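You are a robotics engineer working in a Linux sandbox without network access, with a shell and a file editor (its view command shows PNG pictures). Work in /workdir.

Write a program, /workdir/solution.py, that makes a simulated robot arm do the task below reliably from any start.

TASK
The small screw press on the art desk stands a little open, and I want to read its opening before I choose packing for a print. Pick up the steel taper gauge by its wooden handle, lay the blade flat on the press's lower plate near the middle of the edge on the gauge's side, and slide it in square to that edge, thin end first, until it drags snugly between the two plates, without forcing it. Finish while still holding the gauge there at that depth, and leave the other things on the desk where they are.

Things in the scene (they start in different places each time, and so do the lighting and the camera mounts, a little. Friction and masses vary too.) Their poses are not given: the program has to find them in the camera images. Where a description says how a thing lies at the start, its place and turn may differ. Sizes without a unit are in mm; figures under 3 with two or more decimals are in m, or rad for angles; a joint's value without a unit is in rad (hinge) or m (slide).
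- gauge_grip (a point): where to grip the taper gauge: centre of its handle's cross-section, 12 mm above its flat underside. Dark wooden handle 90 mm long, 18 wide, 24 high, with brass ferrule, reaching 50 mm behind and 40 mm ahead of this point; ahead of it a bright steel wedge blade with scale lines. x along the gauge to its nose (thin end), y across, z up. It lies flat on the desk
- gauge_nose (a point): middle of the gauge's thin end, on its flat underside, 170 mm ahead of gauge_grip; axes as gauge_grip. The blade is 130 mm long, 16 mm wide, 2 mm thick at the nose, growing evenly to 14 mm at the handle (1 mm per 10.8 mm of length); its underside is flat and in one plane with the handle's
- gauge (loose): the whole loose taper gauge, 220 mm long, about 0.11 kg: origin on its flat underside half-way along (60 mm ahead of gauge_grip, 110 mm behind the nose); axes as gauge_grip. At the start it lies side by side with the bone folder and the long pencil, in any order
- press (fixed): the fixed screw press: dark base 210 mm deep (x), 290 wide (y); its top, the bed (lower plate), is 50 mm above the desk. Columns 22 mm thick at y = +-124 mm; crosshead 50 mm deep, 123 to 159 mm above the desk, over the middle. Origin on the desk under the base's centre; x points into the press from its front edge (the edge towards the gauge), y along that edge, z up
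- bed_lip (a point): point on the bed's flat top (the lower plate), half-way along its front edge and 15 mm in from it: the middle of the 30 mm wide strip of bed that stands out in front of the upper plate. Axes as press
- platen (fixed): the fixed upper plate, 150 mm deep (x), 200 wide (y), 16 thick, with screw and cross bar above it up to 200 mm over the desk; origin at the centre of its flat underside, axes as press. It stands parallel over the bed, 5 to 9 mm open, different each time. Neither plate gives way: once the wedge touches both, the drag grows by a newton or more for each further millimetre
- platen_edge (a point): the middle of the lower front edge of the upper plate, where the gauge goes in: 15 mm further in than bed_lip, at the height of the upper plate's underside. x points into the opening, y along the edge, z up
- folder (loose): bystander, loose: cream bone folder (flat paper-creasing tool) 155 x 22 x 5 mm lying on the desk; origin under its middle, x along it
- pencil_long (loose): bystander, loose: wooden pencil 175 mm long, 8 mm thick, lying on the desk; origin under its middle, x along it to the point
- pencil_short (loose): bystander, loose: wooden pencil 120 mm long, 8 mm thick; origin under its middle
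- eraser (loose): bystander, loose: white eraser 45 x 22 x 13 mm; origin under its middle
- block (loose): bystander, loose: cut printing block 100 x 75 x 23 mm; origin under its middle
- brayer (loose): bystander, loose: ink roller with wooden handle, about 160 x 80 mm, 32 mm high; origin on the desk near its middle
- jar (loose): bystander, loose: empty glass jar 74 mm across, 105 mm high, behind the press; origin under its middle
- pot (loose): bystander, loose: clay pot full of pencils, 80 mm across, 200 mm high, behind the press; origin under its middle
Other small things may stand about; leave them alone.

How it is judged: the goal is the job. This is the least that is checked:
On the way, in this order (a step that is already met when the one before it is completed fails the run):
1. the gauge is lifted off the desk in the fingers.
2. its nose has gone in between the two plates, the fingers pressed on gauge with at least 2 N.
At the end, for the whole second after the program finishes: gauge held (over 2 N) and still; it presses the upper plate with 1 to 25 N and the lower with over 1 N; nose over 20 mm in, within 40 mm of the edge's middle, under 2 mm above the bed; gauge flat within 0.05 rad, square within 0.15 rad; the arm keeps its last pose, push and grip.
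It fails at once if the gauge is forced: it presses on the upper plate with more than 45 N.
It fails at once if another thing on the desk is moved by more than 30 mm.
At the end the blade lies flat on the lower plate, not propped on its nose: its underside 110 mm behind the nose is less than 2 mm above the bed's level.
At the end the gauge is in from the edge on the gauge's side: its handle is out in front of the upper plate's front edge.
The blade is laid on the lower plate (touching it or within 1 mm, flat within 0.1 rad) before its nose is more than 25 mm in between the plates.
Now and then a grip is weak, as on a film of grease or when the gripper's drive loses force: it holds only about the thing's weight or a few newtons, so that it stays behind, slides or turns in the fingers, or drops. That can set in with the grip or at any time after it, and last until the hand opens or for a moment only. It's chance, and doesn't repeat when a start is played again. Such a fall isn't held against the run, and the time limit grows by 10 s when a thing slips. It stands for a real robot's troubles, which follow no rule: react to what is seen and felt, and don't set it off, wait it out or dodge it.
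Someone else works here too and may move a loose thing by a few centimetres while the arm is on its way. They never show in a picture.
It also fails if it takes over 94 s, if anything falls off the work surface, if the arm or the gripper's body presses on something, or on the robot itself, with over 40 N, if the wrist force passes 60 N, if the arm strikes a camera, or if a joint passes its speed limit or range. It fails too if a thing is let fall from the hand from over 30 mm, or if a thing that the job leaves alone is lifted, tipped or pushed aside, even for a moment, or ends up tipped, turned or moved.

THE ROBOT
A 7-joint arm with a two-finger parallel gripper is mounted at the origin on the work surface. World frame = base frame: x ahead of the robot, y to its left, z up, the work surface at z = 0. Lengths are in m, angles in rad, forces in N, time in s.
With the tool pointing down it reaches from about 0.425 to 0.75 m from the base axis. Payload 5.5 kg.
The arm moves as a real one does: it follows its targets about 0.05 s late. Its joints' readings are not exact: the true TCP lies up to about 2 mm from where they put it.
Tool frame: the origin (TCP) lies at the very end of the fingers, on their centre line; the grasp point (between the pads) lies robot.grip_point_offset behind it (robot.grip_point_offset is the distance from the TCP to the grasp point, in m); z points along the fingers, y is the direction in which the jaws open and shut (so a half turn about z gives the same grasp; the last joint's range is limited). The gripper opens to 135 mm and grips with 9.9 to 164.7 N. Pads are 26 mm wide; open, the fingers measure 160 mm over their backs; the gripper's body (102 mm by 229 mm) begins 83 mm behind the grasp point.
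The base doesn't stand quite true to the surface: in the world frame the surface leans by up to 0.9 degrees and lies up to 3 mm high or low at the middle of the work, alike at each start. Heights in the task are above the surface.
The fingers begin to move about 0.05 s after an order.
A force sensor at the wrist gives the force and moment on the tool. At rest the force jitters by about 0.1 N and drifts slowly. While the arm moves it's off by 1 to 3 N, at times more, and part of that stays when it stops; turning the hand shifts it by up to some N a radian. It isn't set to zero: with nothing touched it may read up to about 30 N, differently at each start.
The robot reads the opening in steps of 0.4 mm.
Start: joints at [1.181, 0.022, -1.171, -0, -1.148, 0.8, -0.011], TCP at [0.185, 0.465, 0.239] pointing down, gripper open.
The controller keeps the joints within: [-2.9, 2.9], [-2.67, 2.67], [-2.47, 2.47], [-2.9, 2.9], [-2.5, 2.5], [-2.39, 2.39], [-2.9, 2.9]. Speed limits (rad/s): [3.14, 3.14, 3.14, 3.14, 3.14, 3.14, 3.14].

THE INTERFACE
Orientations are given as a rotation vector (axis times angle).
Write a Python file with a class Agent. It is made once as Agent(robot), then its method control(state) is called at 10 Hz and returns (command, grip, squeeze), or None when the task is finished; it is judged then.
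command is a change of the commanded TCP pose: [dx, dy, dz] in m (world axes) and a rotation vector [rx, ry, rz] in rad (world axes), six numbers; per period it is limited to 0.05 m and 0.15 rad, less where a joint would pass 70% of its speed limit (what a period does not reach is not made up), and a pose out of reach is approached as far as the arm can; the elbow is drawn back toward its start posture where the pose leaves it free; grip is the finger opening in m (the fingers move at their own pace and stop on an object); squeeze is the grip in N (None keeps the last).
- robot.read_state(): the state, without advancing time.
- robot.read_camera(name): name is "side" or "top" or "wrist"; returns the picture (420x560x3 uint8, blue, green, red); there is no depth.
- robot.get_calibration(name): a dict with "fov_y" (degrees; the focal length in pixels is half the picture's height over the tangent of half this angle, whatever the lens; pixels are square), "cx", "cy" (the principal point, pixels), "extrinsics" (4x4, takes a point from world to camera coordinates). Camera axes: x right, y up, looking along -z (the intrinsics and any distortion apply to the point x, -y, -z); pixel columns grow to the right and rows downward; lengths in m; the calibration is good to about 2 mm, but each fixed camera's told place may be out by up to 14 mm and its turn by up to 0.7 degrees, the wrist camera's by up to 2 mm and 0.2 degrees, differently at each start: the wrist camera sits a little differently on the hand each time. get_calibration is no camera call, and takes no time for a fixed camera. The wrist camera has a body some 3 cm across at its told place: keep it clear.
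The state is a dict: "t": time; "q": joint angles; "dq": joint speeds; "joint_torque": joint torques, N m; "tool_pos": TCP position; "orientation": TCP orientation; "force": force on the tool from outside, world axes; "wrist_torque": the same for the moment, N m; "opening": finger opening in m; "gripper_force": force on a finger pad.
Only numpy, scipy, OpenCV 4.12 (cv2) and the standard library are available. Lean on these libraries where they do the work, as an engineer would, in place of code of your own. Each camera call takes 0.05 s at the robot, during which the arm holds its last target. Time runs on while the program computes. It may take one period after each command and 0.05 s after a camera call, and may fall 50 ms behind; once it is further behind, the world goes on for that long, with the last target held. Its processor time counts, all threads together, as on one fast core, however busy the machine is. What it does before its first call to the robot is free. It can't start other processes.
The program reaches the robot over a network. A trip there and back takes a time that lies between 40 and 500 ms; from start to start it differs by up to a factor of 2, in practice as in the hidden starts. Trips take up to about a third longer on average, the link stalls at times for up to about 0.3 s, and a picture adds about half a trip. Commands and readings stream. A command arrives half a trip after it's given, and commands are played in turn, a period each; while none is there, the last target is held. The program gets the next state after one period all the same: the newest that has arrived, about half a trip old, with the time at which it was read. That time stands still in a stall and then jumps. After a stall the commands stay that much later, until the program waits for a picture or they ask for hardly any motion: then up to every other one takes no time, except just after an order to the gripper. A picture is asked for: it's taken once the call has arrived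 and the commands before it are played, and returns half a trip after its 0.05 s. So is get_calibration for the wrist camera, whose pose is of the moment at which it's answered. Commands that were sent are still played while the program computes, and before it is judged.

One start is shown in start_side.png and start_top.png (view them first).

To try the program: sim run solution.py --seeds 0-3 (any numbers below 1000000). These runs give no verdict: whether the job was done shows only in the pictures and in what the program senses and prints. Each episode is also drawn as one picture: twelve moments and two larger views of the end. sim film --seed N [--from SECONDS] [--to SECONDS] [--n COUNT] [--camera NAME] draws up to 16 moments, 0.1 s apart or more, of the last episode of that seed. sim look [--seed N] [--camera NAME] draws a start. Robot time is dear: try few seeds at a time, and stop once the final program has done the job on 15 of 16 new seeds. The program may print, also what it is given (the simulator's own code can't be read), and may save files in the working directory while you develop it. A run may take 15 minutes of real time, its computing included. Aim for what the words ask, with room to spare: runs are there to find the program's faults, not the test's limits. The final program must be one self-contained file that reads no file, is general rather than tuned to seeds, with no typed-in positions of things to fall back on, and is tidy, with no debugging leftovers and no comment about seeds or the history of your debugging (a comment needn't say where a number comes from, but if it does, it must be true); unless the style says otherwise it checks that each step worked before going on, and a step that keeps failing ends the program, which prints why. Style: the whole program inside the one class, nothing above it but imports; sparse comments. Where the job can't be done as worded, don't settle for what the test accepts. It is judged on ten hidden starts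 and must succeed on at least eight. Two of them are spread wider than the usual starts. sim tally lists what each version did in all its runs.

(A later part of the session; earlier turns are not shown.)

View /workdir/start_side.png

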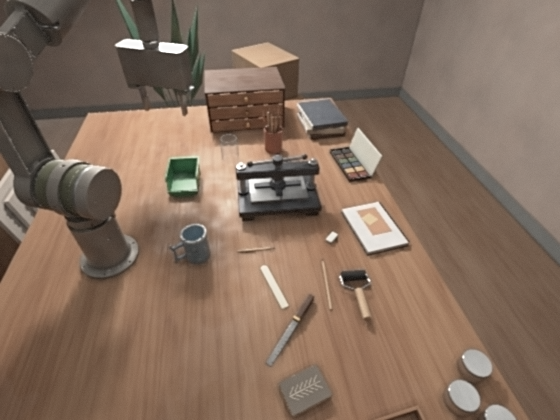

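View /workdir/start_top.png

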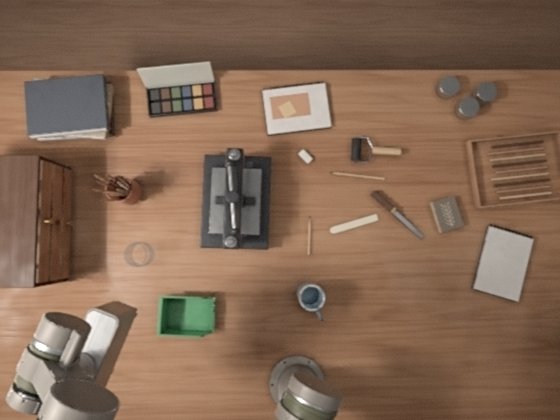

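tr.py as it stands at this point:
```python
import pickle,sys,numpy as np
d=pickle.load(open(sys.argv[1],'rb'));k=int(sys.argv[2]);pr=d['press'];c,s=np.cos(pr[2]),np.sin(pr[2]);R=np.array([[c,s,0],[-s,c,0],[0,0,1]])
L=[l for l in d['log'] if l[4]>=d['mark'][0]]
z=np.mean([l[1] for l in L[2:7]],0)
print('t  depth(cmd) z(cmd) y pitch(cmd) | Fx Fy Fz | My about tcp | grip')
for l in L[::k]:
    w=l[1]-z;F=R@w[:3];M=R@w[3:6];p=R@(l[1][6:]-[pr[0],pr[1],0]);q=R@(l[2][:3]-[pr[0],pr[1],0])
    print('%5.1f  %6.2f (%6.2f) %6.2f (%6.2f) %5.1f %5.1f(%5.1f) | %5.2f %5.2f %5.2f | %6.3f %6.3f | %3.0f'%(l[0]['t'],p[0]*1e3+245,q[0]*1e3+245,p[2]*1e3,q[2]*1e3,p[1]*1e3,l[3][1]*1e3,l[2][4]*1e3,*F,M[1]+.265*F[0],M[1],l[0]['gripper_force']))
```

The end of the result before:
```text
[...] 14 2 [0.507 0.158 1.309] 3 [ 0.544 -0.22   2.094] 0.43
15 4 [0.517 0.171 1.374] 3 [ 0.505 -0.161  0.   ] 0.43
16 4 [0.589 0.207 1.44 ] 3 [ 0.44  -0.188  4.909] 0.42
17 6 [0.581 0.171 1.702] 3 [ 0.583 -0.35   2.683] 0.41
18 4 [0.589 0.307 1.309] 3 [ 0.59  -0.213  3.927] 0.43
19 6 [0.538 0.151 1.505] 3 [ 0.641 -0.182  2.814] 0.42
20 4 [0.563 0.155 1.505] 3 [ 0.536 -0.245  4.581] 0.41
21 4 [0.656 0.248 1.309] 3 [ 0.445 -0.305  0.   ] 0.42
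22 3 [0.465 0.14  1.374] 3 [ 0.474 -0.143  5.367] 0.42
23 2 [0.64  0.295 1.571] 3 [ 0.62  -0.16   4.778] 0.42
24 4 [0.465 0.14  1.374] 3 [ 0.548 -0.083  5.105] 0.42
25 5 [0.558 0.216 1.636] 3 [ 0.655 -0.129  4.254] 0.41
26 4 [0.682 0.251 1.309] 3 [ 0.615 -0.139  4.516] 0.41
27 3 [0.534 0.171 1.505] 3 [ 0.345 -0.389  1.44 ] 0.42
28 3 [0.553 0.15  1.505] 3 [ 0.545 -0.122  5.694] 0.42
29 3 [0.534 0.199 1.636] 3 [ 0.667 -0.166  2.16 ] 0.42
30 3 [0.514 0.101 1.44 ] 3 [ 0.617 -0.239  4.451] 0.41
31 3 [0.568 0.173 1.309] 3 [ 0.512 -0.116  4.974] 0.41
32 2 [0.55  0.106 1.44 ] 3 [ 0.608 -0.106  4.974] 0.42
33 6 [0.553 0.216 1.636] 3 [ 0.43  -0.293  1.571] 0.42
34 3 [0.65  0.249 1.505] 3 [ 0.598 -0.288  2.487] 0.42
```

```bash
cd /workdir; cat solution.py wrap.txt > dev.py; sim run dev.py --seeds 8-9;  sim run dev.py --seeds 2
```

```text
seed 8: ran (82.62 s, 1.59 s of it while the program computed)
  peaks (forces smoothed over 0.04 s; joint_speed as a share of its limit): {'wrist_N': 7.31, 'joint_speed': 0.41}; upsets: ['gauge was moved 16 mm at 7.4 s']
  printed:
      5.5 fit [0.5909 0.1496 1.7206 0.0041 0.0726] [1. 1. 1. 1. 1. 1.]
      8.5 fit [ 0.4839 -0.1639 -0.0865] [1. 1. 1.]
      10.5 fit [ 0.4852 -0.164  -0.077 ] [1. 1. 1.]
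      13.8 fit [ 0.4845 -0.1639 -0.0531] [1. 1. 1.]
      13.8 seat [-0.  0. -0.] 1.0 grip 88 
      15.2 seat [-0.   0.2 -1. ] 1.0 grip 88 
      18.9 seat [ 0.   0.3 -0.9] 0.98 grip 88 
      21.0 seat [0.1 0.2 3.2] 0.97 grip 43 
      27.1 seat [  0.3   0.8 -30.9] 0.97 grip 43 felt [ 0.22  0.57 -0.02] depth -19.0
      29.6 laid at -0.1
      32.5 seat [ -4.7   0.8 -29.3] 0.96 grip 43 felt [3.12 0.31 0.73] depth 6.3
    At 33 s: the nose caught on its way in; taking the gauge afresh.
      35.2 seat [ -4.7   1.2 -32.9] 0.96 grip 43 felt [-0.14 -0.2   0.01] depth -43.0
      39.1 fit [ 0.6364 -0.1393  1.7238] [1. 1. 1.]
      41.0 fit [ 0.6364 -0.1389  1.7249] [1. 1. 1.]
      41.0 seat [ 0.1 -0.5  4.5] 0.96 grip 0 felt [-0.18  0.9  -0.  ] depth -52.8
      44.1 seat [ 1.7 -0.  -1.8] 0.95 grip 90 felt [-0.29  1.9  -0.08] depth -52.4
      45.5 seat [ 1.7  0.1 -2.9] 0.95 grip 90 felt [ 0.05 -0.09  0.01] depth -46.4
      47.1 seat [ 1.7  0.4 -2.4] 0.96 grip 90 felt [-0.27  0.14  0.01] depth -43.0
      49.3 seat [ 1.7  0.3 -1.5] 0.95 grip 90 felt [0.38 0.18 0.  ] depth -19.0
      55.5 laid at -1.12
      61.2 seat [  1.6   0.8 -14.2] 0.96 grip 90 felt [ 0.21  0.69 -0.13] depth 25.2
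      70.9 seat [ 1.7  0.1 -6.3] 0.97 grip 90 felt [ 0.24  0.57 -0.12] depth 40.3
      80.7 seat [ 1.7  0.  -6. ] 0.97 grip 90 felt [ 6.7  -2.13  1.51] depth 55.4
    Snug at 55 mm with 6.7 N of drag: the press is about 7.1 mm open.
    d/run_22523041.pkl
seed 9: ran (64.63 s, 0.99 s of it while the program computed)
  peaks (forces smoothed over 0.04 s; joint_speed as a share of its limit): {'wrist_N': 11.74, 'joint_speed': 0.2}; upsets: ['gauge was moved 22 mm at 7.0 s']
  printed:
      5.8 fit [0.5101 0.1282 1.716  0.0034 0.0743] [1. 1. 1. 1. 1. 1.]
      7.7 fit [ 0.6069 -0.1917  1.5451] [1. 1. 1.]
      9.6 fit [ 0.6074 -0.1912  1.5462] [1. 1. 1.]
      12.7 fit [ 0.6098 -0.1909  1.5522] [1. 1. 1.]
      12.7 seat [-0.  0. -0.] 1.0 grip 90 
      14.3 seat [-0.   0.1 -0.2] 1.0 grip 90 
      16.6 seat [ 0.  -0.2  1.1] 1.0 grip 90 
      18.8 seat [ 0.  -0.4  2.5] 1.0 grip 90 
      25.0 laid at -0.97
      30.6 seat [ 0.  -0.6  3.8] 0.99 grip 90 felt [ 0.17  0.9  -0.07] depth 25.2
      40.3 seat [-0.  -0.  -4.6] 0.99 grip 90 felt [ 0.47  1.3  -0.1 ] depth 40.3
      50.0 seat [ 0.  -0.2 -0.7] 0.99 grip 90 felt [ 0.34  0.43 -0.03] depth 55.4
      59.8 seat [-0.1  0.7 -4.2] 0.99 grip 90 felt [ 0.02 -0.92  0.08] depth 70.6
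      62.6 seat [ -0.    1.4 -33. ] 0.98 grip 90 felt [4.17 2.79 0.93] depth 73.2
    Snug at 73 mm with 4.2 N of drag: the press is about 8.8 mm open.
    d/run_22521723.pkl
seed 8 drawn, picture: /workdir/pics/film_9_8.png
seed 9 drawn, picture: /workdir/pics/film_9_9.png
2 run
seed 2: ran (49.97 s, 0.94 s of it while the program computed)
  peaks (forces smoothed over 0.04 s; joint_speed as a share of its limit): {'wrist_N': 6.84, 'joint_speed': 0.41}; upsets: ['gauge was moved 19 mm at 9.2 s']
  printed:
      5.6 fit [0.5776 0.2759 1.3744 0.0045 0.071 ] [1. 1. 1. 1. 1. 1.]
      10.8 fit [ 0.5436 -0.1933  4.3921] [1. 1. 1.]
      12.6 fit [ 0.5432 -0.1931  4.394 ] [1. 1. 1.]
      15.3 fit [ 0.5419 -0.1929  4.3965] [1. 1. 1.]
      15.3 seat [ 0. -0.  0.] 1.0 grip 90 
      16.7 seat [-0.   0.2 -1.3] 1.0 grip 90 
      22.1 seat [ -0.1   1.6 -11.6] 0.98 grip 90 
      24.2 seat [-0.1  1.3 -8.7] 0.98 grip 90 
      30.6 laid at -0.49
      36.2 seat [-0.   0.8 -4.8] 0.98 grip 90 felt [-0.19  0.02 -0.07] depth 25.2
      45.9 seat [-0.   0.4 -1.9] 0.99 grip 90 felt [ 0.1  -0.02 -0.01] depth 40.4
      48.0 seat [-0.   0.5 -1.6] 0.99 grip 90 felt [ 4.68 -2.3   1.11] depth 42.0
    Snug at 42 mm with 4.7 N of drag: the press is about 5.9 mm open.
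    d/run_22526688.pkl
seed 2 drawn, picture: /workdir/pics/film_10_2.png
1 run
```

View /workdir/pics/film_9_8.png

```bash
cd /workdir; cat > tr.py <<'E'
import pickle,sys,numpy as np
d=pickle.load(open(sys.argv[1],'rb'));k=int(sys.argv[2]);t0,t1=map(float,sys.argv[3:5]);pr=d['press'];c,s=np.cos(pr[3]),np.sin(pr[3]);R=np.array([[c,s,0],[-s,c,0],[0,0,1]])
L=[l for l in d['log'] if t0<l[0]['t']<t1]
print('t  depth(cmd) z(cmd) y pitch(cmd) | drag Fy Fz | Mtcp Mraw | grip')
for l in L[::k]:
    w=l[1]-(l[4] if l[4] is not None else L[0][1]);F=R@w[:3];M=R@w[3:6];p=R@(l[3][:3]-[pr[0],pr[1],0]);q=R@(l[2][:3]-[pr[0],pr[1],0])
    print('%5.2f  %6.2f (%6.2f) %6.2f (%6.2f) %5.1f %5.1f(%5.1f) | %5.2f %5.2f %5.2f | %6.3f %6.3f | %3.0f %.1f'%(l[0]['t'],p[0]*1e3+245,q[0]*1e3+245,p[2]*1e3,q[2]*1e3,p[1]*1e3,l[3][4]*1e3,l[2][4]*1e3,-F[0],F[1],F[2],M[1]+.265*F[0],M[1],l[0]['gripper_force'],l[0]['opening']*1e3))
E
python3 tr.py d/run_22523041.pkl 2 18.5 33;python3 tr.py d/run_22523041.pkl 2 50 59; python3 tr.py d/run_22523041.pkl 1 78 83; python3 tr.py d/run_22521723.pkl 2 20 28;  python3 tr.py d/run_22521723.pkl 1 59 65
```

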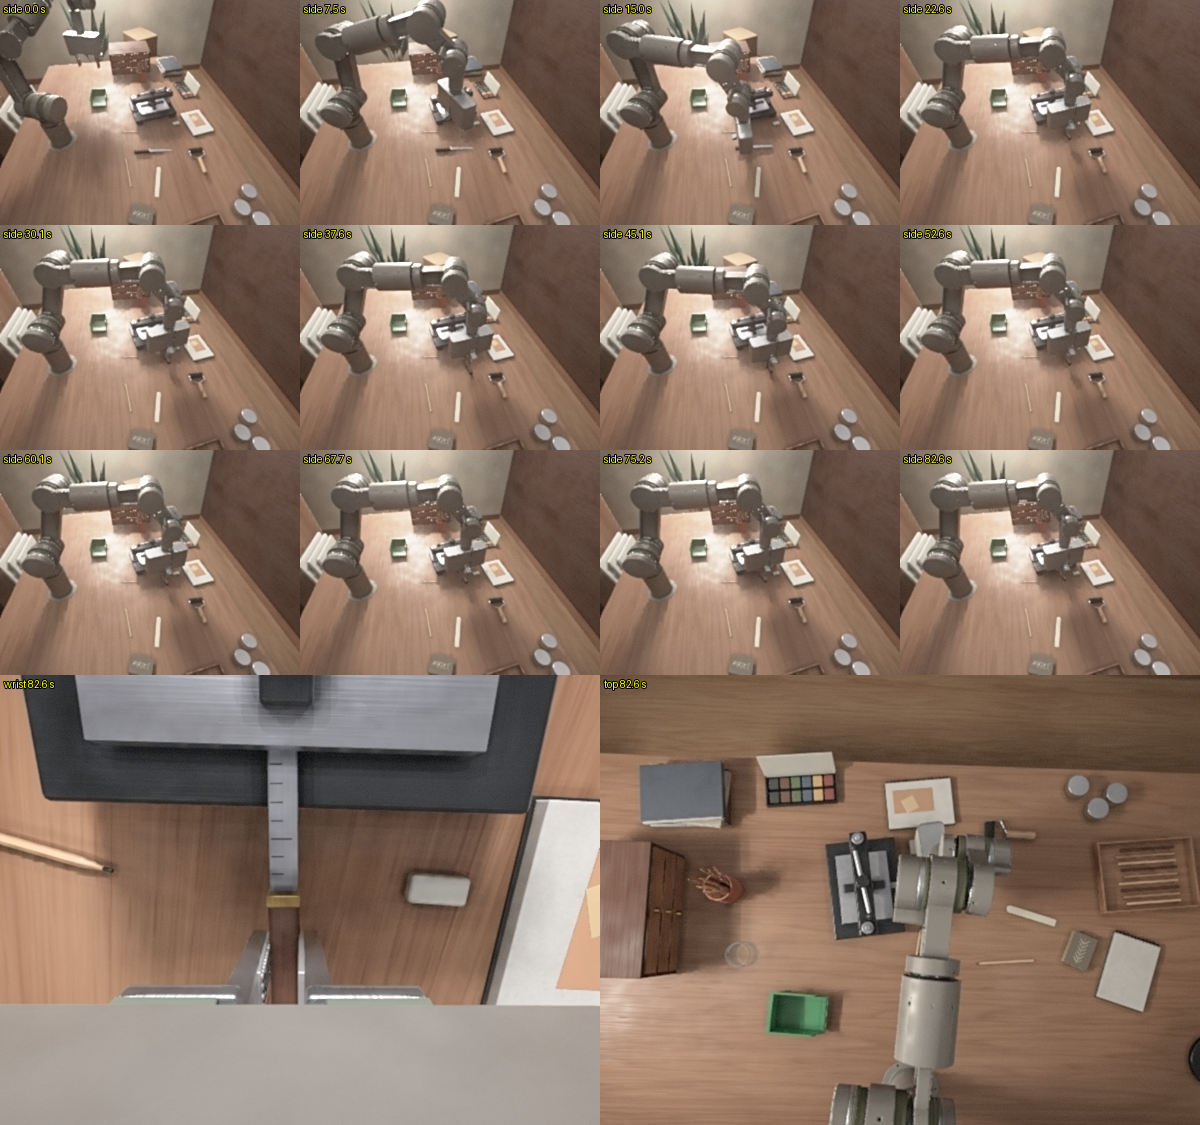

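```text
t  depth(cmd) z(cmd) y pitch(cmd) | drag Fy Fz | Mtcp Mraw | grip
19.10  -41.68 (-39.95)  73.30 ( 71.43)   0.6   3.3(  2.2) | -0.00  0.00  0.00 |  0.000  0.000 |  88 17.7
19.27  -41.67 (-34.83)  73.19 ( 68.48)   0.5   3.3(  2.2) |  0.00 -0.14 -0.18 | -0.003 -0.002 |  88 17.7
19.43  -41.68 (-28.41)  73.16 ( 64.78)   0.5   3.3(  2.2) |  0.12 -0.01  0.07 | -0.037 -0.006 |  88 17.7
19.67  -40.52 (-22.45)  73.15 ( 61.33)   0.0   3.3(  2.2) |  0.09 -0.47  0.10 | -0.004  0.020 |  51 17.7
19.90  -34.84 (-18.65)  68.71 ( 59.13)   0.2   2.0(  2.1) |  0.02  0.18  0.68 |  0.009  0.014 |  43 17.7
20.07  -29.76 (-18.10)  64.23 ( 58.81)  -0.5   2.8(  2.1) | -0.10 -0.35  0.23 |  0.039  0.012 |  43 17.7
20.27  -17.85 (-18.17)  59.31 ( 57.68)   0.4   3.6( -1.9) |  0.20 -0.01 -0.19 | -0.060 -0.008 |  43 17.7
21.27  -17.84 (-18.17)  59.30 ( 57.68)   0.5   3.6( -1.9) |  0.45  0.02 -0.28 | -0.129 -0.010 |  43 17.7
21.48  -17.85 (-18.17)  59.31 ( 57.68)   0.5   3.6( -1.9) |  0.30  0.03 -0.20 | -0.088 -0.009 |  43 17.7
21.61  -17.84 (-18.17)  59.30 ( 57.68)   0.5   3.6( -1.9) |  0.39 -0.06 -0.19 | -0.109 -0.007 |  43 17.7
21.84  -17.84 (-18.17)  59.30 ( 57.68)   0.5   3.6( -1.9) |  0.29 -0.03 -0.08 | -0.085 -0.007 |  43 17.7
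22.08  -17.81 (-18.17)  59.26 ( 57.48)   0.4   1.6( -1.9) | -0.02 -0.07 -0.16 |  0.003 -0.002 |  43 17.7
22.25  -17.95 (-18.17)  59.25 ( 57.08)   0.5   0.5( -1.9) |  0.12  0.16  0.15 | -0.011  0.020 |  43 17.7
22.45  -18.00 (-18.17)  59.24 ( 56.68)   0.5   0.1( -1.9) |  0.11  0.07  0.10 | -0.016  0.012 |  43 17.7
22.68  -17.79 (-18.17)  57.88 ( 56.28)   0.9  -0.9( -1.9) |  0.09 -0.18  0.08 | -0.003  0.020 |  43 17.7
22.85  -17.84 (-18.17)  57.38 ( 55.88)   0.7  -0.8( -1.9) |  0.10 -0.13  0.26 | -0.005  0.022 |  43 17.7
23.07  -17.86 (-18.17)  57.14 ( 55.48)   0.6  -0.8( -1.9) |  0.04  0.07  0.29 |  0.013  0.023 |  43 17.7
23.27  -17.91 (-18.17)  56.99 ( 55.08)   0.4  -0.7( -1.9) |  0.04  0.07  0.61 |  0.007  0.017 |  43 17.7
23.48  -17.99 (-18.17)  56.85 ( 54.68)   0.2  -0.5( -1.9) |  0.12 -0.14  0.35 | -0.008  0.023 |  43 17.7
23.63  -18.04 (-18.17)  56.75 ( 54.28)   0.0  -0.4( -1.9) |  0.20  0.14  0.11 | -0.036  0.016 |  43 17.7
23.88  -18.14 (-18.17)  56.59 ( 53.88)  -0.3  -0.2( -1.9) | -0.04  0.04  0.29 |  0.033  0.021 |  43 17.7
24.07  -18.22 (-18.17)  56.47 ( 53.48)  -0.5   0.0( -1.9) |  0.21 -0.02  0.21 | -0.035  0.020 |  43 17.7
24.25  -18.19 (-18.17)  56.06 ( 53.08)  -0.4  -0.0( -1.9) | -0.05 -0.09 -0.07 |  0.034  0.020 |  43 17.7
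24.41  -17.95 (-18.17)  55.12 ( 52.68)   0.3  -0.5( -1.9) |  0.01 -0.02 -0.00 |  0.009  0.011 |  43 17.7
24.62  -17.87 (-18.17)  54.55 ( 52.28)   0.5  -0.7( -1.9) |  0.05 -0.50  0.65 | -0.030 -0.018 |  43 17.7
24.80  -17.82 (-18.17)  53.90 ( 51.88)   0.7  -0.9( -1.9) |  0.14 -0.36  0.52 | -0.045 -0.007 |  43 17.7
25.07  -17.71 (-18.17)  52.92 ( 51.48)   1.0  -1.2( -1.9) | -0.08 -0.62  0.48 |  0.002 -0.021 |  43 17.7
25.27  -17.71 (-18.17)  52.66 ( 51.08)   1.0  -1.1( -1.9) | -0.21 -0.53  0.58 |  0.039 -0.017 |  43 17.7
25.43  -17.72 (-18.17)  52.47 ( 50.68)   1.0  -1.1( -1.9) |  0.04 -0.38  0.58 | -0.030 -0.020 |  43 17.7
25.59  -17.93 (-18.17)  52.37 ( 50.28)   0.4  -0.6( -1.9) |  0.15 -0.40  0.52 | -0.067 -0.028 |  43 17.7
25.82  -17.93 (-18.17)  52.06 ( 49.88)   0.4  -0.5( -1.9) |  0.09 -0.32  0.40 | -0.034 -0.010 |  43 17.7
25.99  -17.92 (-18.17)  51.63 ( 49.48)   0.4  -0.6( -1.9) | -0.05  0.07  0.61 | -0.020 -0.033 |  43 17.7
26.26  -17.93 (-18.17)  50.66 ( 49.48)   0.4  -0.7( -1.9) |  0.24  0.07  0.31 | -0.076 -0.013 |  43 17.7
27.24  -17.98 (-18.17)  49.85 ( 56.48)   0.2  -0.5( -1.9) | -0.08 -0.41  0.62 | -0.004 -0.024 |  43 17.7
27.55  -17.98 (-18.17)  49.85 ( 56.48)   0.2  -0.5( -1.9) |  0.10 -0.36  0.71 | -0.045 -0.017 |  43 17.7
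27.73  -17.98 (-17.57)  49.85 ( 56.38)   0.2  -0.5( -1.9) |  0.15 -0.35  0.61 | -0.058 -0.017 |  43 17.7
27.83  -17.97 (-16.37)  49.88 ( 56.19)   0.2  -0.5( -1.9) | -0.27  0.52 -0.35 |  0.025 -0.047 |  43 17.7
28.16  -18.07 (-15.17)  53.89 ( 56.00)  -0.0  -0.8( -1.9) |  0.04 -0.08  0.09 |  0.010  0.020 |  43 17.7
28.32  -17.86 (-13.97)  54.54 ( 55.81)   0.6  -1.3( -1.9) |  0.09  0.03  0.10 | -0.006  0.018 |  43 17.7
28.52  -17.72 (-12.77)  54.95 ( 55.62)   1.0  -1.4( -1.9) | -0.26  0.09 -0.35 |  0.072  0.003 |  43 17.7
28.63  -17.82 (-11.57)  56.23 ( 55.43)   0.7  -0.8( -1.9) | -0.24  0.01  0.26 |  0.086  0.023 |  43 17.7
28.95  -14.98 (-10.37)  58.19 ( 55.24)  -0.5   0.1( -1.9) | -0.04 -0.17  0.08 |  0.024  0.014 |  43 17.7
29.07  -13.91 ( -9.17)  58.56 ( 55.05)  -0.8   0.2( -1.9) |  0.07 -0.42  0.40 |  0.001  0.019 |  43 17.7
29.27  -12.07 ( -7.97)  57.02 ( 54.86)   0.6  -0.9( -1.9) | -0.02 -0.05 -0.03 |  0.021  0.017 |  43 17.7
29.54   -9.97 ( -6.77)  56.00 ( 54.67)   2.0  -2.0( -1.9) | -0.32  0.74 -0.14 |  0.061 -0.023 |  43 17.7
29.63   -9.76 ( -5.47)  55.87 ( 54.58)   1.0  -1.1( -1.9) |  0.26 -0.48 -0.02 | -0.039  0.030 |  43 17.7
29.93   -8.14 ( -4.07)  55.49 ( 54.58)   0.7  -0.8( -1.9) |  0.17  0.09  0.01 | -0.034  0.011 |  43 17.7
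30.16   -6.84 ( -2.67)  55.27 ( 54.58)   0.5  -0.6( -1.9) |  0.19 -0.20  0.26 | -0.028  0.022 |  43 17.7
30.27   -6.19 ( -1.27)  55.18 ( 54.58)   0.3  -0.5( -1.9) |  0.23 -0.05  0.21 | -0.045  0.017 |  43 17.7
30.48   -4.75 (  0.13)  55.10 ( 54.58)   0.6  -0.6( -1.9) | -0.14 -0.11  0.02 |  0.046  0.009 |  43 17.7
30.67   -3.62 (  1.53)  55.12 ( 54.58)   0.5  -0.5( -1.9) | -0.02 -0.59  0.08 |  0.026  0.021 |  43 17.7
30.93   -1.14 (  2.93)  55.11 ( 54.58)   0.2  -1.7( -1.9) |  0.01 -0.65 -0.17 | -0.002 -0.000 |  43 17.7
31.16    0.42 (  4.33)  55.11 ( 54.58)   0.2  -1.6( -1.9) | -0.01 -0.28 -0.28 |  0.015  0.011 |  43 17.7
31.34    1.69 (  5.73)  55.11 ( 54.58)   0.2  -1.6( -1.9) |  0.26 -0.22 -0.22 | -0.055  0.014 |  43 17.7
31.55    2.90 (  7.13)  55.16 ( 54.58)   0.1  -1.4( -1.9) |  3.87 -0.16  0.14 | -0.136  0.890 |  43 17.7
31.69    3.67 (  7.13)  55.24 ( 54.58)  -0.0  -1.3( -1.9) |  2.83 -0.05  0.52 | -0.018  0.732 |  43 17.7
32.77    7.91 (  7.13)  55.13 ( 54.58)   0.2  -1.5( -1.9) |  3.11 -0.44  0.16 | -0.101  0.724 |  43 17.7
32.92    7.92 (  4.69)  55.13 ( 54.81)   0.2  -1.5( -1.9) |  3.03 -0.44  0.28 | -0.082  0.722 |  43 17.7
t  depth(cmd) z(cmd) y pitch(cmd) | drag Fy Fz | Mtcp Mraw | grip
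50.01  -19.68 (-19.76)  59.18 ( 57.80)   0.7   5.4(  2.7) |  0.38 -0.34 -0.49 | -0.101  0.001 |  90 17.7
50.20  -19.72 (-19.76)  58.88 ( 57.80)   0.6   5.6(  2.7) |  0.48  0.10  0.25 | -0.122  0.006 |  90 17.7
50.45  -19.82 (-19.76)  58.88 ( 57.60)   0.3   5.8(  2.7) | -0.14 -0.00 -0.02 |  0.035 -0.003 |  90 17.7
50.59  -19.82 (-19.76)  58.88 ( 57.20)   0.3   5.8(  2.7) | -0.03 -0.16 -0.05 |  0.009  0.001 |  90 17.7
50.73  -19.83 (-19.76)  58.88 ( 56.80)   0.3   5.9(  2.7) | -0.03 -0.26 -0.04 |  0.009  0.001 |  90 17.7
51.03  -18.95 (-19.76)  58.85 ( 56.40)  -0.0   4.2(  2.7) |  0.13 -0.21 -0.08 | -0.022  0.011 |  90 17.7
51.21  -18.77 (-19.76)  58.31 ( 56.00)   0.5   3.8(  2.7) | -0.02  0.04 -0.40 |  0.010  0.004 |  90 17.7
51.38  -18.69 (-19.76)  58.04 ( 55.60)   0.7   3.6(  2.7) | -0.08 -0.22  0.04 |  0.031  0.009 |  90 17.7
51.62  -18.87 (-19.76)  57.75 ( 55.20)   0.2   4.1(  2.7) | -0.19 -0.54 -0.21 |  0.056  0.007 |  90 17.7
51.85  -18.92 (-19.76)  57.49 ( 54.80)   0.1   4.2(  2.7) | -0.45 -0.42  0.02 |  0.129  0.009 |  90 17.7
52.02  -18.99 (-19.76)  57.29 ( 54.40)   0.1   4.2(  2.7) | -0.53 -0.48 -0.01 |  0.135 -0.007 |  90 17.7
52.21  -19.54 (-19.76)  56.50 ( 54.00)   0.2   4.1(  2.7) | -0.10 -0.52 -0.20 |  0.036  0.010 |  90 17.7
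52.42  -19.50 (-19.76)  55.38 ( 53.60)   0.4   3.8(  2.7) | -0.50 -0.28 -0.17 |  0.140  0.007 |  90 17.7
52.60  -19.39 (-19.76)  54.93 ( 53.20)   0.8   3.5(  2.7) | -0.36 -0.43  0.00 |  0.103  0.008 |  90 17.7
52.84  -19.51 (-19.76)  54.64 ( 52.80)   0.4   3.8(  2.7) | -0.80 -0.24  0.50 |  0.118 -0.094 |  90 17.7
52.98  -19.65 (-19.76)  54.45 ( 55.58)  -0.0   4.1(  2.7) |  0.02 -0.69  1.16 | -0.140 -0.134 |  90 17.7
53.23  -19.59 (-19.76)  54.00 ( 55.58)   0.2   4.0(  2.7) |  0.10 -1.09  2.45 | -0.319 -0.294 |  90 17.7
53.43  -19.55 (-19.76)  53.63 ( 55.58)   0.3   3.9(  2.7) |  0.36 -1.11  3.51 | -0.481 -0.387 |  90 17.7
53.58  -19.52 (-18.56)  53.35 ( 55.39)   0.4   3.8(  2.7) |  0.51 -1.07  3.82 | -0.617 -0.482 |  90 17.7
53.85  -19.52 (-17.36)  53.37 ( 55.20)   0.3   3.9(  2.7) |  0.35 -0.91  4.17 | -0.604 -0.512 |  90 17.7
54.05  -19.53 (-16.16)  53.50 ( 55.01)   0.2   3.9(  2.7) | -1.34 -0.29  3.48 | -0.443 -0.799 |  90 17.7
54.20  -19.57 (-14.96)  54.10 ( 54.82)   0.2   3.9(  2.7) |  0.04 -1.01  2.15 | -0.304 -0.293 |  90 17.7
54.45  -19.37 (-13.76)  54.11 ( 54.63)   0.5   3.6(  2.7) |  0.21 -0.44  1.75 | -0.248 -0.193 |  90 17.7
54.60  -17.84 (-12.56)  54.10 ( 54.44)  -0.0   3.6(  2.7) |  0.35 -0.36  1.79 | -0.307 -0.213 |  90 17.7
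54.83  -15.45 (-11.36)  55.96 ( 54.25)  -0.4   4.0(  2.7) | -0.31 -0.33 -0.07 |  0.092  0.010 |  90 17.7
55.04  -14.06 (-10.16)  57.13 ( 54.06)  -0.8   4.5(  2.7) | -0.08 -0.39  0.44 |  0.027  0.007 |  90 17.7
55.23  -12.50 ( -8.96)  55.85 ( 53.87)   0.6   3.5(  2.7) | -0.15 -0.84  0.04 |  0.062  0.021 |  90 17.7
55.44  -10.81 ( -7.76)  55.03 ( 53.68)   1.8   2.6(  2.7) | -0.30 -0.11  0.17 |  0.088  0.008 |  90 17.7
55.63  -10.05 ( -6.36)  54.76 ( 53.68)   0.7   3.6(  2.7) | -0.01 -0.19  0.18 | -0.000 -0.002 |  90 17.7
55.84   -8.82 ( -4.96)  54.51 ( 53.68)   0.7   3.7(  2.7) | -0.21 -0.19  1.00 | -0.028 -0.083 |  90 17.7
56.01   -7.92 ( -3.56)  54.40 ( 53.68)   0.5   3.9(  2.7) | -0.04 -0.26  1.51 | -0.118 -0.129 |  90 17.7
56.22   -6.65 ( -2.16)  54.34 ( 53.70)   0.2   4.1(  2.7) |  0.28 -0.42  1.71 | -0.226 -0.151 |  90 17.7
56.38   -5.43 ( -0.76)  54.26 ( 53.73)   0.5   3.9(  2.7) |  0.15 -0.16  2.02 | -0.212 -0.174 |  90 17.7
56.56   -4.18 ( -0.06)  54.25 ( 53.74)   0.4   4.0(  2.7) |  0.34 -0.10  1.86 | -0.266 -0.175 |  90 17.7
56.85   -2.27 (  1.34)  54.25 ( 53.77)   0.4   4.0(  2.7) |  0.46 -0.67  1.84 | -0.299 -0.178 |  90 17.7
57.01   -1.17 (  2.74)  54.26 ( 53.80)   0.4   4.0(  2.7) |  0.55 -0.37  1.85 | -0.313 -0.168 |  90 17.7
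57.23    0.34 (  4.14)  54.29 ( 53.82)   0.4   4.0(  2.7) |  0.53 -0.63  1.70 | -0.315 -0.174 |  90 17.7
57.42    1.55 (  5.54)  54.31 ( 53.84)   0.4   4.0(  2.7) |  0.62 -0.58  1.31 | -0.326 -0.162 |  90 17.7
57.65    3.12 (  6.94)  54.34 ( 53.85)   0.4   4.0(  2.7) |  0.52 -0.42  1.61 | -0.289 -0.152 |  90 17.7
57.83    4.40 (  8.34)  54.36 ( 53.87)   0.4   4.1(  2.7) |  0.58 -0.20  1.27 | -0.299 -0.145 |  90 17.7
57.99    5.50 (  9.74)  54.37 ( 53.87)   0.4   4.1(  2.7) |  0.36 -0.08  1.37 | -0.230 -0.135 |  90 17.7
58.23    7.13 ( 11.14)  54.39 ( 53.88)   0.4   4.1(  2.7) |  0.34 -0.50  1.31 | -0.226 -0.137 |  90 17.7
58.42    8.51 ( 12.54)  54.40 ( 53.88)   0.4   4.1(  2.7) |  0.27 -0.16  1.50 | -0.198 -0.127 |  90 17.7
58.62    9.91 ( 13.94)  54.41 ( 53.89)   0.4   4.1(  2.7) |  0.15 -0.05  1.25 | -0.168 -0.128 |  90 17.7
58.85   11.28 ( 15.34)  54.42 ( 53.89)   0.4   4.1(  2.7) |  0.39 -0.33  1.20 | -0.229 -0.125 |  90 17.7
58.97   12.11 ( 16.74)  54.43 ( 53.89)   0.4   4.2(  2.7) |  0.38 -0.72  1.31 | -0.221 -0.121 |  90 17.7
t  depth(cmd) z(cmd) y pitch(cmd) | drag Fy Fz | Mtcp Mraw | grip
78.08   51.04 ( 52.16)  54.59 ( 54.03)   0.4   4.7(  2.7) |  0.21 -0.67  0.68 | -0.166 -0.109 |  90 17.7
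78.17   51.18 ( 52.34)  54.60 ( 54.03)   0.4   4.7(  2.7) |  0.20 -0.52  0.85 | -0.165 -0.112 |  90 17.7
78.27   51.37 ( 52.52)  54.60 ( 54.03)   0.5   4.7(  2.7) |  0.45 -0.50  0.58 | -0.225 -0.106 |  90 17.7
78.28   51.39 ( 52.70)  54.60 ( 54.03)   0.4   4.7(  2.7) |  0.53 -0.43  0.84 | -0.251 -0.110 |  90 17.7
78.38   51.56 ( 52.88)  54.61 ( 54.03)   0.4   4.7(  2.7) |  0.42 -0.53  0.69 | -0.213 -0.102 |  90 17.7
78.58   51.93 ( 53.06)  54.61 ( 54.03)   0.5   4.7(  2.7) |  0.35 -0.19  0.52 | -0.198 -0.104 |  90 17.7
78.66   52.06 ( 53.24)  54.61 ( 54.03)   0.5   4.6(  2.7) |  0.25 -0.19  0.63 | -0.170 -0.103 |  90 17.7
78.76   52.32 ( 53.42)  54.58 ( 54.03)   0.8   4.5(  2.7) |  0.25 -0.40  0.48 | -0.203 -0.137 |  90 17.7
78.89   52.59 ( 53.60)  54.55 ( 54.03)   0.9   4.4(  2.7) |  0.52 -0.34  0.57 | -0.246 -0.109 |  90 17.7
79.00   52.78 ( 53.78)  54.56 ( 54.03)   0.9   4.4(  2.7) |  0.43 -0.21  0.70 | -0.223 -0.110 |  90 17.7
79.10   52.96 ( 53.96)  54.56 ( 54.03)   0.9   4.4(  2.7) |  0.45 -0.20  0.78 | -0.218 -0.100 |  90 17.7
79.10   52.96 ( 53.96)  54.56 ( 54.03)   0.9   4.4(  2.7) |  0.45 -0.20  0.78 | -0.218 -0.100 |  90 17.7
79.17   53.49 ( 54.14)  54.52 ( 54.03)   0.9   3.6(  2.7) |  0.74 -0.19  0.19 | -0.163  0.033 |  90 17.7
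79.33   53.90 ( 54.32)  54.46 ( 54.03)   0.4   3.4(  2.7) |  1.02  0.29  0.06 | -0.146  0.125 |  90 17.7
79.50   54.08 ( 54.50)  54.47 ( 54.03)   0.3   3.5(  2.7) |  1.73  0.47 -0.39 | -0.137  0.321 |  90 17.7
79.59   54.17 ( 54.68)  54.49 ( 54.03)   0.3   3.5(  2.7) |  2.34 -0.08 -0.63 | -0.169  0.450 |  90 17.7
79.66   54.26 ( 54.68)  54.50 ( 54.03)   0.3   3.5(  2.7) |  2.71 -0.14 -0.85 | -0.152  0.566 |  90 17.7
79.76   54.34 ( 54.68)  54.51 ( 54.03)   0.3   3.5(  2.7) |  3.36  0.05 -1.09 | -0.178  0.714 |  90 17.7
79.90   54.96 ( 54.68)  54.50 ( 54.03)   0.3   3.6(  2.7) |  6.70 -0.24 -2.13 | -0.265  1.510 |  90 17.7
80.74   54.96 ( 54.68)  54.50 ( 54.03)   0.3   3.6(  2.7) |  6.65 -0.30 -2.23 | -0.248  1.514 |  90 17.7
80.84   54.96 ( 54.68)  54.50 ( 54.03)   0.3   3.6(  2.7) |  6.66 -0.29 -2.16 | -0.260  1.505 |  90 17.7
t  depth(cmd) z(cmd) y pitch(cmd) | drag Fy Fz | Mtcp Mraw | grip
20.10  -18.39 (-19.87)  58.03 ( 56.44)   2.0  -0.3( -0.8) |  0.05  0.07  0.08 | -0.019 -0.006 |  90 17.7
20.33  -18.39 (-19.87)  58.03 ( 56.04)   2.0  -0.3( -0.8) | -0.02 -0.17  0.02 | -0.004 -0.009 |  90 17.7
20.52  -18.52 (-19.87)  58.08 ( 55.64)   1.7  -0.1( -0.8) |  0.33  0.03  0.10 | -0.097 -0.011 |  90 17.7
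20.71  -18.51 (-19.87)  57.46 ( 55.24)   1.7  -0.1( -0.8) |  0.04 -0.23  0.06 | -0.011 -0.002 |  90 17.7
20.86  -18.82 (-19.87)  57.32 ( 54.84)   1.8  -0.0( -0.8) |  0.04 -0.27  0.28 | -0.006  0.004 |  90 17.7
21.13  -19.49 (-19.87)  56.98 ( 54.44)   1.3   0.5( -0.8) |  0.19 -0.21 -0.14 | -0.051 -0.000 |  90 17.7
21.31  -19.52 (-19.87)  56.73 ( 54.04)   1.3   0.6( -0.8) |  0.36 -0.20 -0.24 | -0.093  0.002 |  90 17.7
21.52  -19.47 (-19.87)  56.42 ( 53.64)   1.4   0.5( -0.8) |  0.05 -0.11 -0.20 | -0.026 -0.012 |  90 17.7
21.64  -19.38 (-19.87)  56.21 ( 53.24)   1.6   0.3( -0.8) | -0.17 -0.09 -0.25 |  0.038 -0.006 |  90 17.7
21.89  -19.48 (-19.87)  54.93 ( 52.84)   1.4   0.2( -0.8) | -0.05 -0.54 -0.15 |  0.019  0.005 |  90 17.7
22.12  -19.40 (-19.87)  54.25 ( 52.44)   1.5   0.1( -0.8) | -0.04 -0.27 -0.14 | -0.019 -0.029 |  90 17.7
22.28  -19.33 (-19.87)  54.02 ( 52.04)   1.7  -0.1( -0.8) |  0.04 -0.09  0.42 | -0.119 -0.108 |  90 17.7
22.52  -19.29 (-19.87)  53.64 ( 54.97)   1.8  -0.2( -0.8) | -0.08 -0.03  1.59 | -0.320 -0.340 |  90 17.7
22.73  -19.40 (-19.87)  53.27 ( 54.97)   1.5   0.1( -0.8) | -0.00  0.36  2.74 | -0.570 -0.571 |  90 17.7
22.92  -19.42 (-19.87)  52.93 ( 54.97)   1.5   0.1( -0.8) |  0.79  0.34  4.06 | -0.681 -0.472 |  90 17.7
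23.06  -19.38 (-18.67)  52.66 ( 54.78)   1.6   0.1( -0.8) |  1.07  0.35  4.92 | -0.861 -0.577 |  90 17.7
23.32  -19.42 (-17.47)  52.60 ( 54.59)   1.5   0.1( -0.8) | -0.45  0.56  4.75 | -0.811 -0.930 |  90 17.7
23.52  -19.42 (-16.27)  52.62 ( 54.40)   1.5   0.1( -0.8) | -0.42  0.46  4.14 | -0.803 -0.914 |  90 17.7
23.73  -19.48 (-15.07)  53.58 ( 54.21)   1.4   0.1( -0.8) |  0.61 -0.13  2.17 | -0.419 -0.256 |  90 17.7
23.91  -19.39 (-13.87)  53.58 ( 54.02)   1.6  -0.2( -0.8) |  0.60  0.40  2.01 | -0.408 -0.249 |  90 17.7
24.10  -18.78 (-12.67)  53.99 ( 53.83)   2.2   0.7( -0.8) |  0.60  0.34  0.62 | -0.322 -0.163 |  90 17.7
24.30  -16.88 (-11.47)  55.73 ( 53.64)   1.1   1.7( -0.8) |  0.22 -0.02 -0.07 | -0.068 -0.009 |  90 17.7
24.39  -16.20 (-10.27)  56.31 ( 53.45)   0.8   2.0( -0.8) |  0.38 -0.21 -0.15 | -0.119 -0.019 |  90 17.7
24.64  -14.11 ( -9.07)  55.69 ( 53.26)   1.5   1.4( -0.8) |  0.52 -0.09  0.01 | -0.155 -0.016 |  90 17.7
24.85  -12.27 ( -7.87)  54.65 ( 53.07)   3.0   0.3( -0.8) | -0.02  0.02  0.00 | -0.004 -0.009 |  90 17.7
25.07  -10.79 ( -6.47)  54.25 ( 53.07)   3.4  -0.1( -0.8) |  0.25  0.38  0.09 | -0.095 -0.028 |  90 17.7
25.23  -10.29 ( -5.07)  54.13 ( 53.07)   2.4   0.9( -0.8) |  0.22  0.30  0.90 | -0.185 -0.126 |  90 17.7
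25.39   -9.40 ( -3.67)  53.99 ( 53.08)   2.2   1.1( -0.8) |  0.29  0.07  1.81 | -0.265 -0.187 |  90 17.7
25.73   -7.40 ( -2.27)  53.73 ( 53.13)   1.9   1.4( -0.8) |  1.08 -0.08  2.75 | -0.570 -0.284 |  90 17.7
25.90   -6.21 ( -0.87)  53.71 ( 53.19)   1.9   1.4( -0.8) |  0.93 -0.00  2.62 | -0.553 -0.306 |  90 17.7
26.07   -4.99 (  0.53)  53.66 ( 53.25)   2.1   1.3( -0.8) |  0.92  0.20  2.91 | -0.547 -0.302 |  90 17.7
26.33   -3.48 (  1.93)  53.66 ( 53.33)   2.0   1.4( -0.8) |  0.90 -0.06  3.15 | -0.551 -0.313 |  90 17.7
26.52   -2.19 (  3.33)  53.70 ( 53.40)   2.0   1.4( -0.8) |  0.68 -0.03  3.06 | -0.475 -0.294 |  90 17.7
26.73   -0.73 (  4.73)  53.75 ( 53.46)   2.0   1.4( -0.8) |  0.86  0.19  2.58 | -0.508 -0.280 |  90 17.7
26.90    0.49 (  6.13)  53.80 ( 53.52)   2.0   1.5( -0.8) |  0.46  0.03  2.79 | -0.387 -0.265 |  90 17.7
27.12    2.80 (  7.53)  53.79 ( 53.58)   1.8  -0.0( -0.8) |  0.65  0.15  2.39 | -0.354 -0.183 |  90 17.7
27.27    3.89 (  8.93)  53.87 ( 53.62)   1.8   0.0( -0.8) |  0.60  0.46  2.09 | -0.319 -0.161 |  90 17.7
27.51    5.50 ( 10.33)  53.96 ( 53.64)   1.8   0.0( -0.8) |  0.28 -0.01  1.57 | -0.211 -0.138 |  90 17.7
27.68    6.71 ( 11.73)  54.02 ( 53.65)   1.8   0.1( -0.8) |  0.27 -0.12  1.29 | -0.181 -0.108 |  90 17.7
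27.93    8.45 ( 13.13)  54.09 ( 53.65)   1.8   0.1( -0.8) |  0.57  0.06  0.77 | -0.247 -0.097 |  90 17.7
t  depth(cmd) z(cmd) y pitch(cmd) | drag Fy Fz | Mtcp Mraw | grip
59.93   70.34 ( 69.69)  54.49 ( 53.84)   1.7  -0.2( -0.8) | -0.01 -0.03 -1.01 |  0.083  0.081 |  90 17.7
60.03   70.34 ( 69.87)  54.48 ( 53.84)   1.7  -0.2( -0.8) |  0.02 -0.05 -1.00 |  0.082  0.087 |  90 17.7
60.11   70.34 ( 70.05)  54.49 ( 53.84)   1.7  -0.2( -0.8) | -0.06 -0.00 -0.98 |  0.102  0.087 |  90 17.7
60.17   70.34 ( 70.23)  54.49 ( 53.84)   1.7  -0.2( -0.8) |  0.02 -0.08 -0.97 |  0.083  0.089 |  90 17.7
60.27   70.34 ( 70.41)  54.49 ( 53.84)   1.8  -0.2( -0.8) |  0.05 -0.01 -0.88 |  0.075  0.087 |  90 17.7
60.42   70.34 ( 70.59)  54.49 ( 53.84)   1.7  -0.2( -0.8) |  0.01  0.07 -0.93 |  0.083  0.086 |  90 17.7
60.48   70.34 ( 70.77)  54.49 ( 53.84)   1.7  -0.2( -0.8) | -0.05 -0.16 -0.97 |  0.098  0.085 |  90 17.7
60.58   70.34 ( 70.95)  54.49 ( 53.84)   1.7  -0.1( -0.8) | -0.07 -0.00 -0.97 |  0.102  0.084 |  90 17.7
60.73   70.36 ( 71.13)  54.49 ( 53.84)   1.7  -0.1( -0.8) |  0.98  0.29 -1.14 | -0.052  0.207 |  90 17.7
60.83   70.77 ( 71.31)  54.48 ( 53.84)   1.7  -0.1( -0.8) |  0.19  0.28 -1.11 |  0.096  0.146 |  90 17.7
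60.87   70.86 ( 71.49)  54.49 ( 53.84)   1.6  -0.1( -0.8) |  0.25  0.37 -1.12 |  0.084  0.151 |  90 17.7
60.97   71.07 ( 71.67)  54.48 ( 53.84)   1.6  -0.1( -0.8) |  0.36  0.29 -0.95 |  0.082  0.178 |  90 17.7
61.08   71.26 ( 71.85)  54.48 ( 53.84)   1.6  -0.2( -0.8) |  0.54 -0.20 -0.98 |  0.034  0.177 |  90 17.7
61.18   71.46 ( 72.03)  54.43 ( 53.84)   1.9  -0.3( -0.8) |  1.07  0.44 -0.75 | -0.006  0.277 |  90 17.7
61.25   71.53 ( 72.21)  54.42 ( 53.84)   1.9  -0.3( -0.8) |  1.12  0.23  0.04 |  0.021  0.317 |  90 17.7
61.35   71.61 ( 72.39)  54.32 ( 53.84)   2.1  -0.3( -0.8) |  2.27 -0.57  1.73 | -0.122  0.478 |  90 17.7
61.54   71.98 ( 72.39)  54.41 ( 53.84)   2.2  -0.3( -0.8) |  3.03  0.08  0.63 | -0.068  0.736 |  90 17.7
61.59   72.06 ( 72.39)  54.42 ( 53.84)   2.2  -0.3( -0.8) |  3.21  0.16  0.61 | -0.041  0.808 |  90 17.7
61.69   72.62 ( 72.39)  54.40 ( 53.84)   2.0   0.6( -0.8) |  4.17  1.53  2.79 | -0.173  0.933 |  90 17.7
62.70   72.62 ( 72.39)  54.40 ( 53.84)   2.0   0.6( -0.8) |  4.22  1.62  2.73 | -0.183  0.934 |  90 17.7
62.78   72.62 ( 72.39)  54.39 ( 53.84)   2.0   0.6( -0.8) |  4.32  1.57  2.90 | -0.217  0.928 |  90 17.7
```

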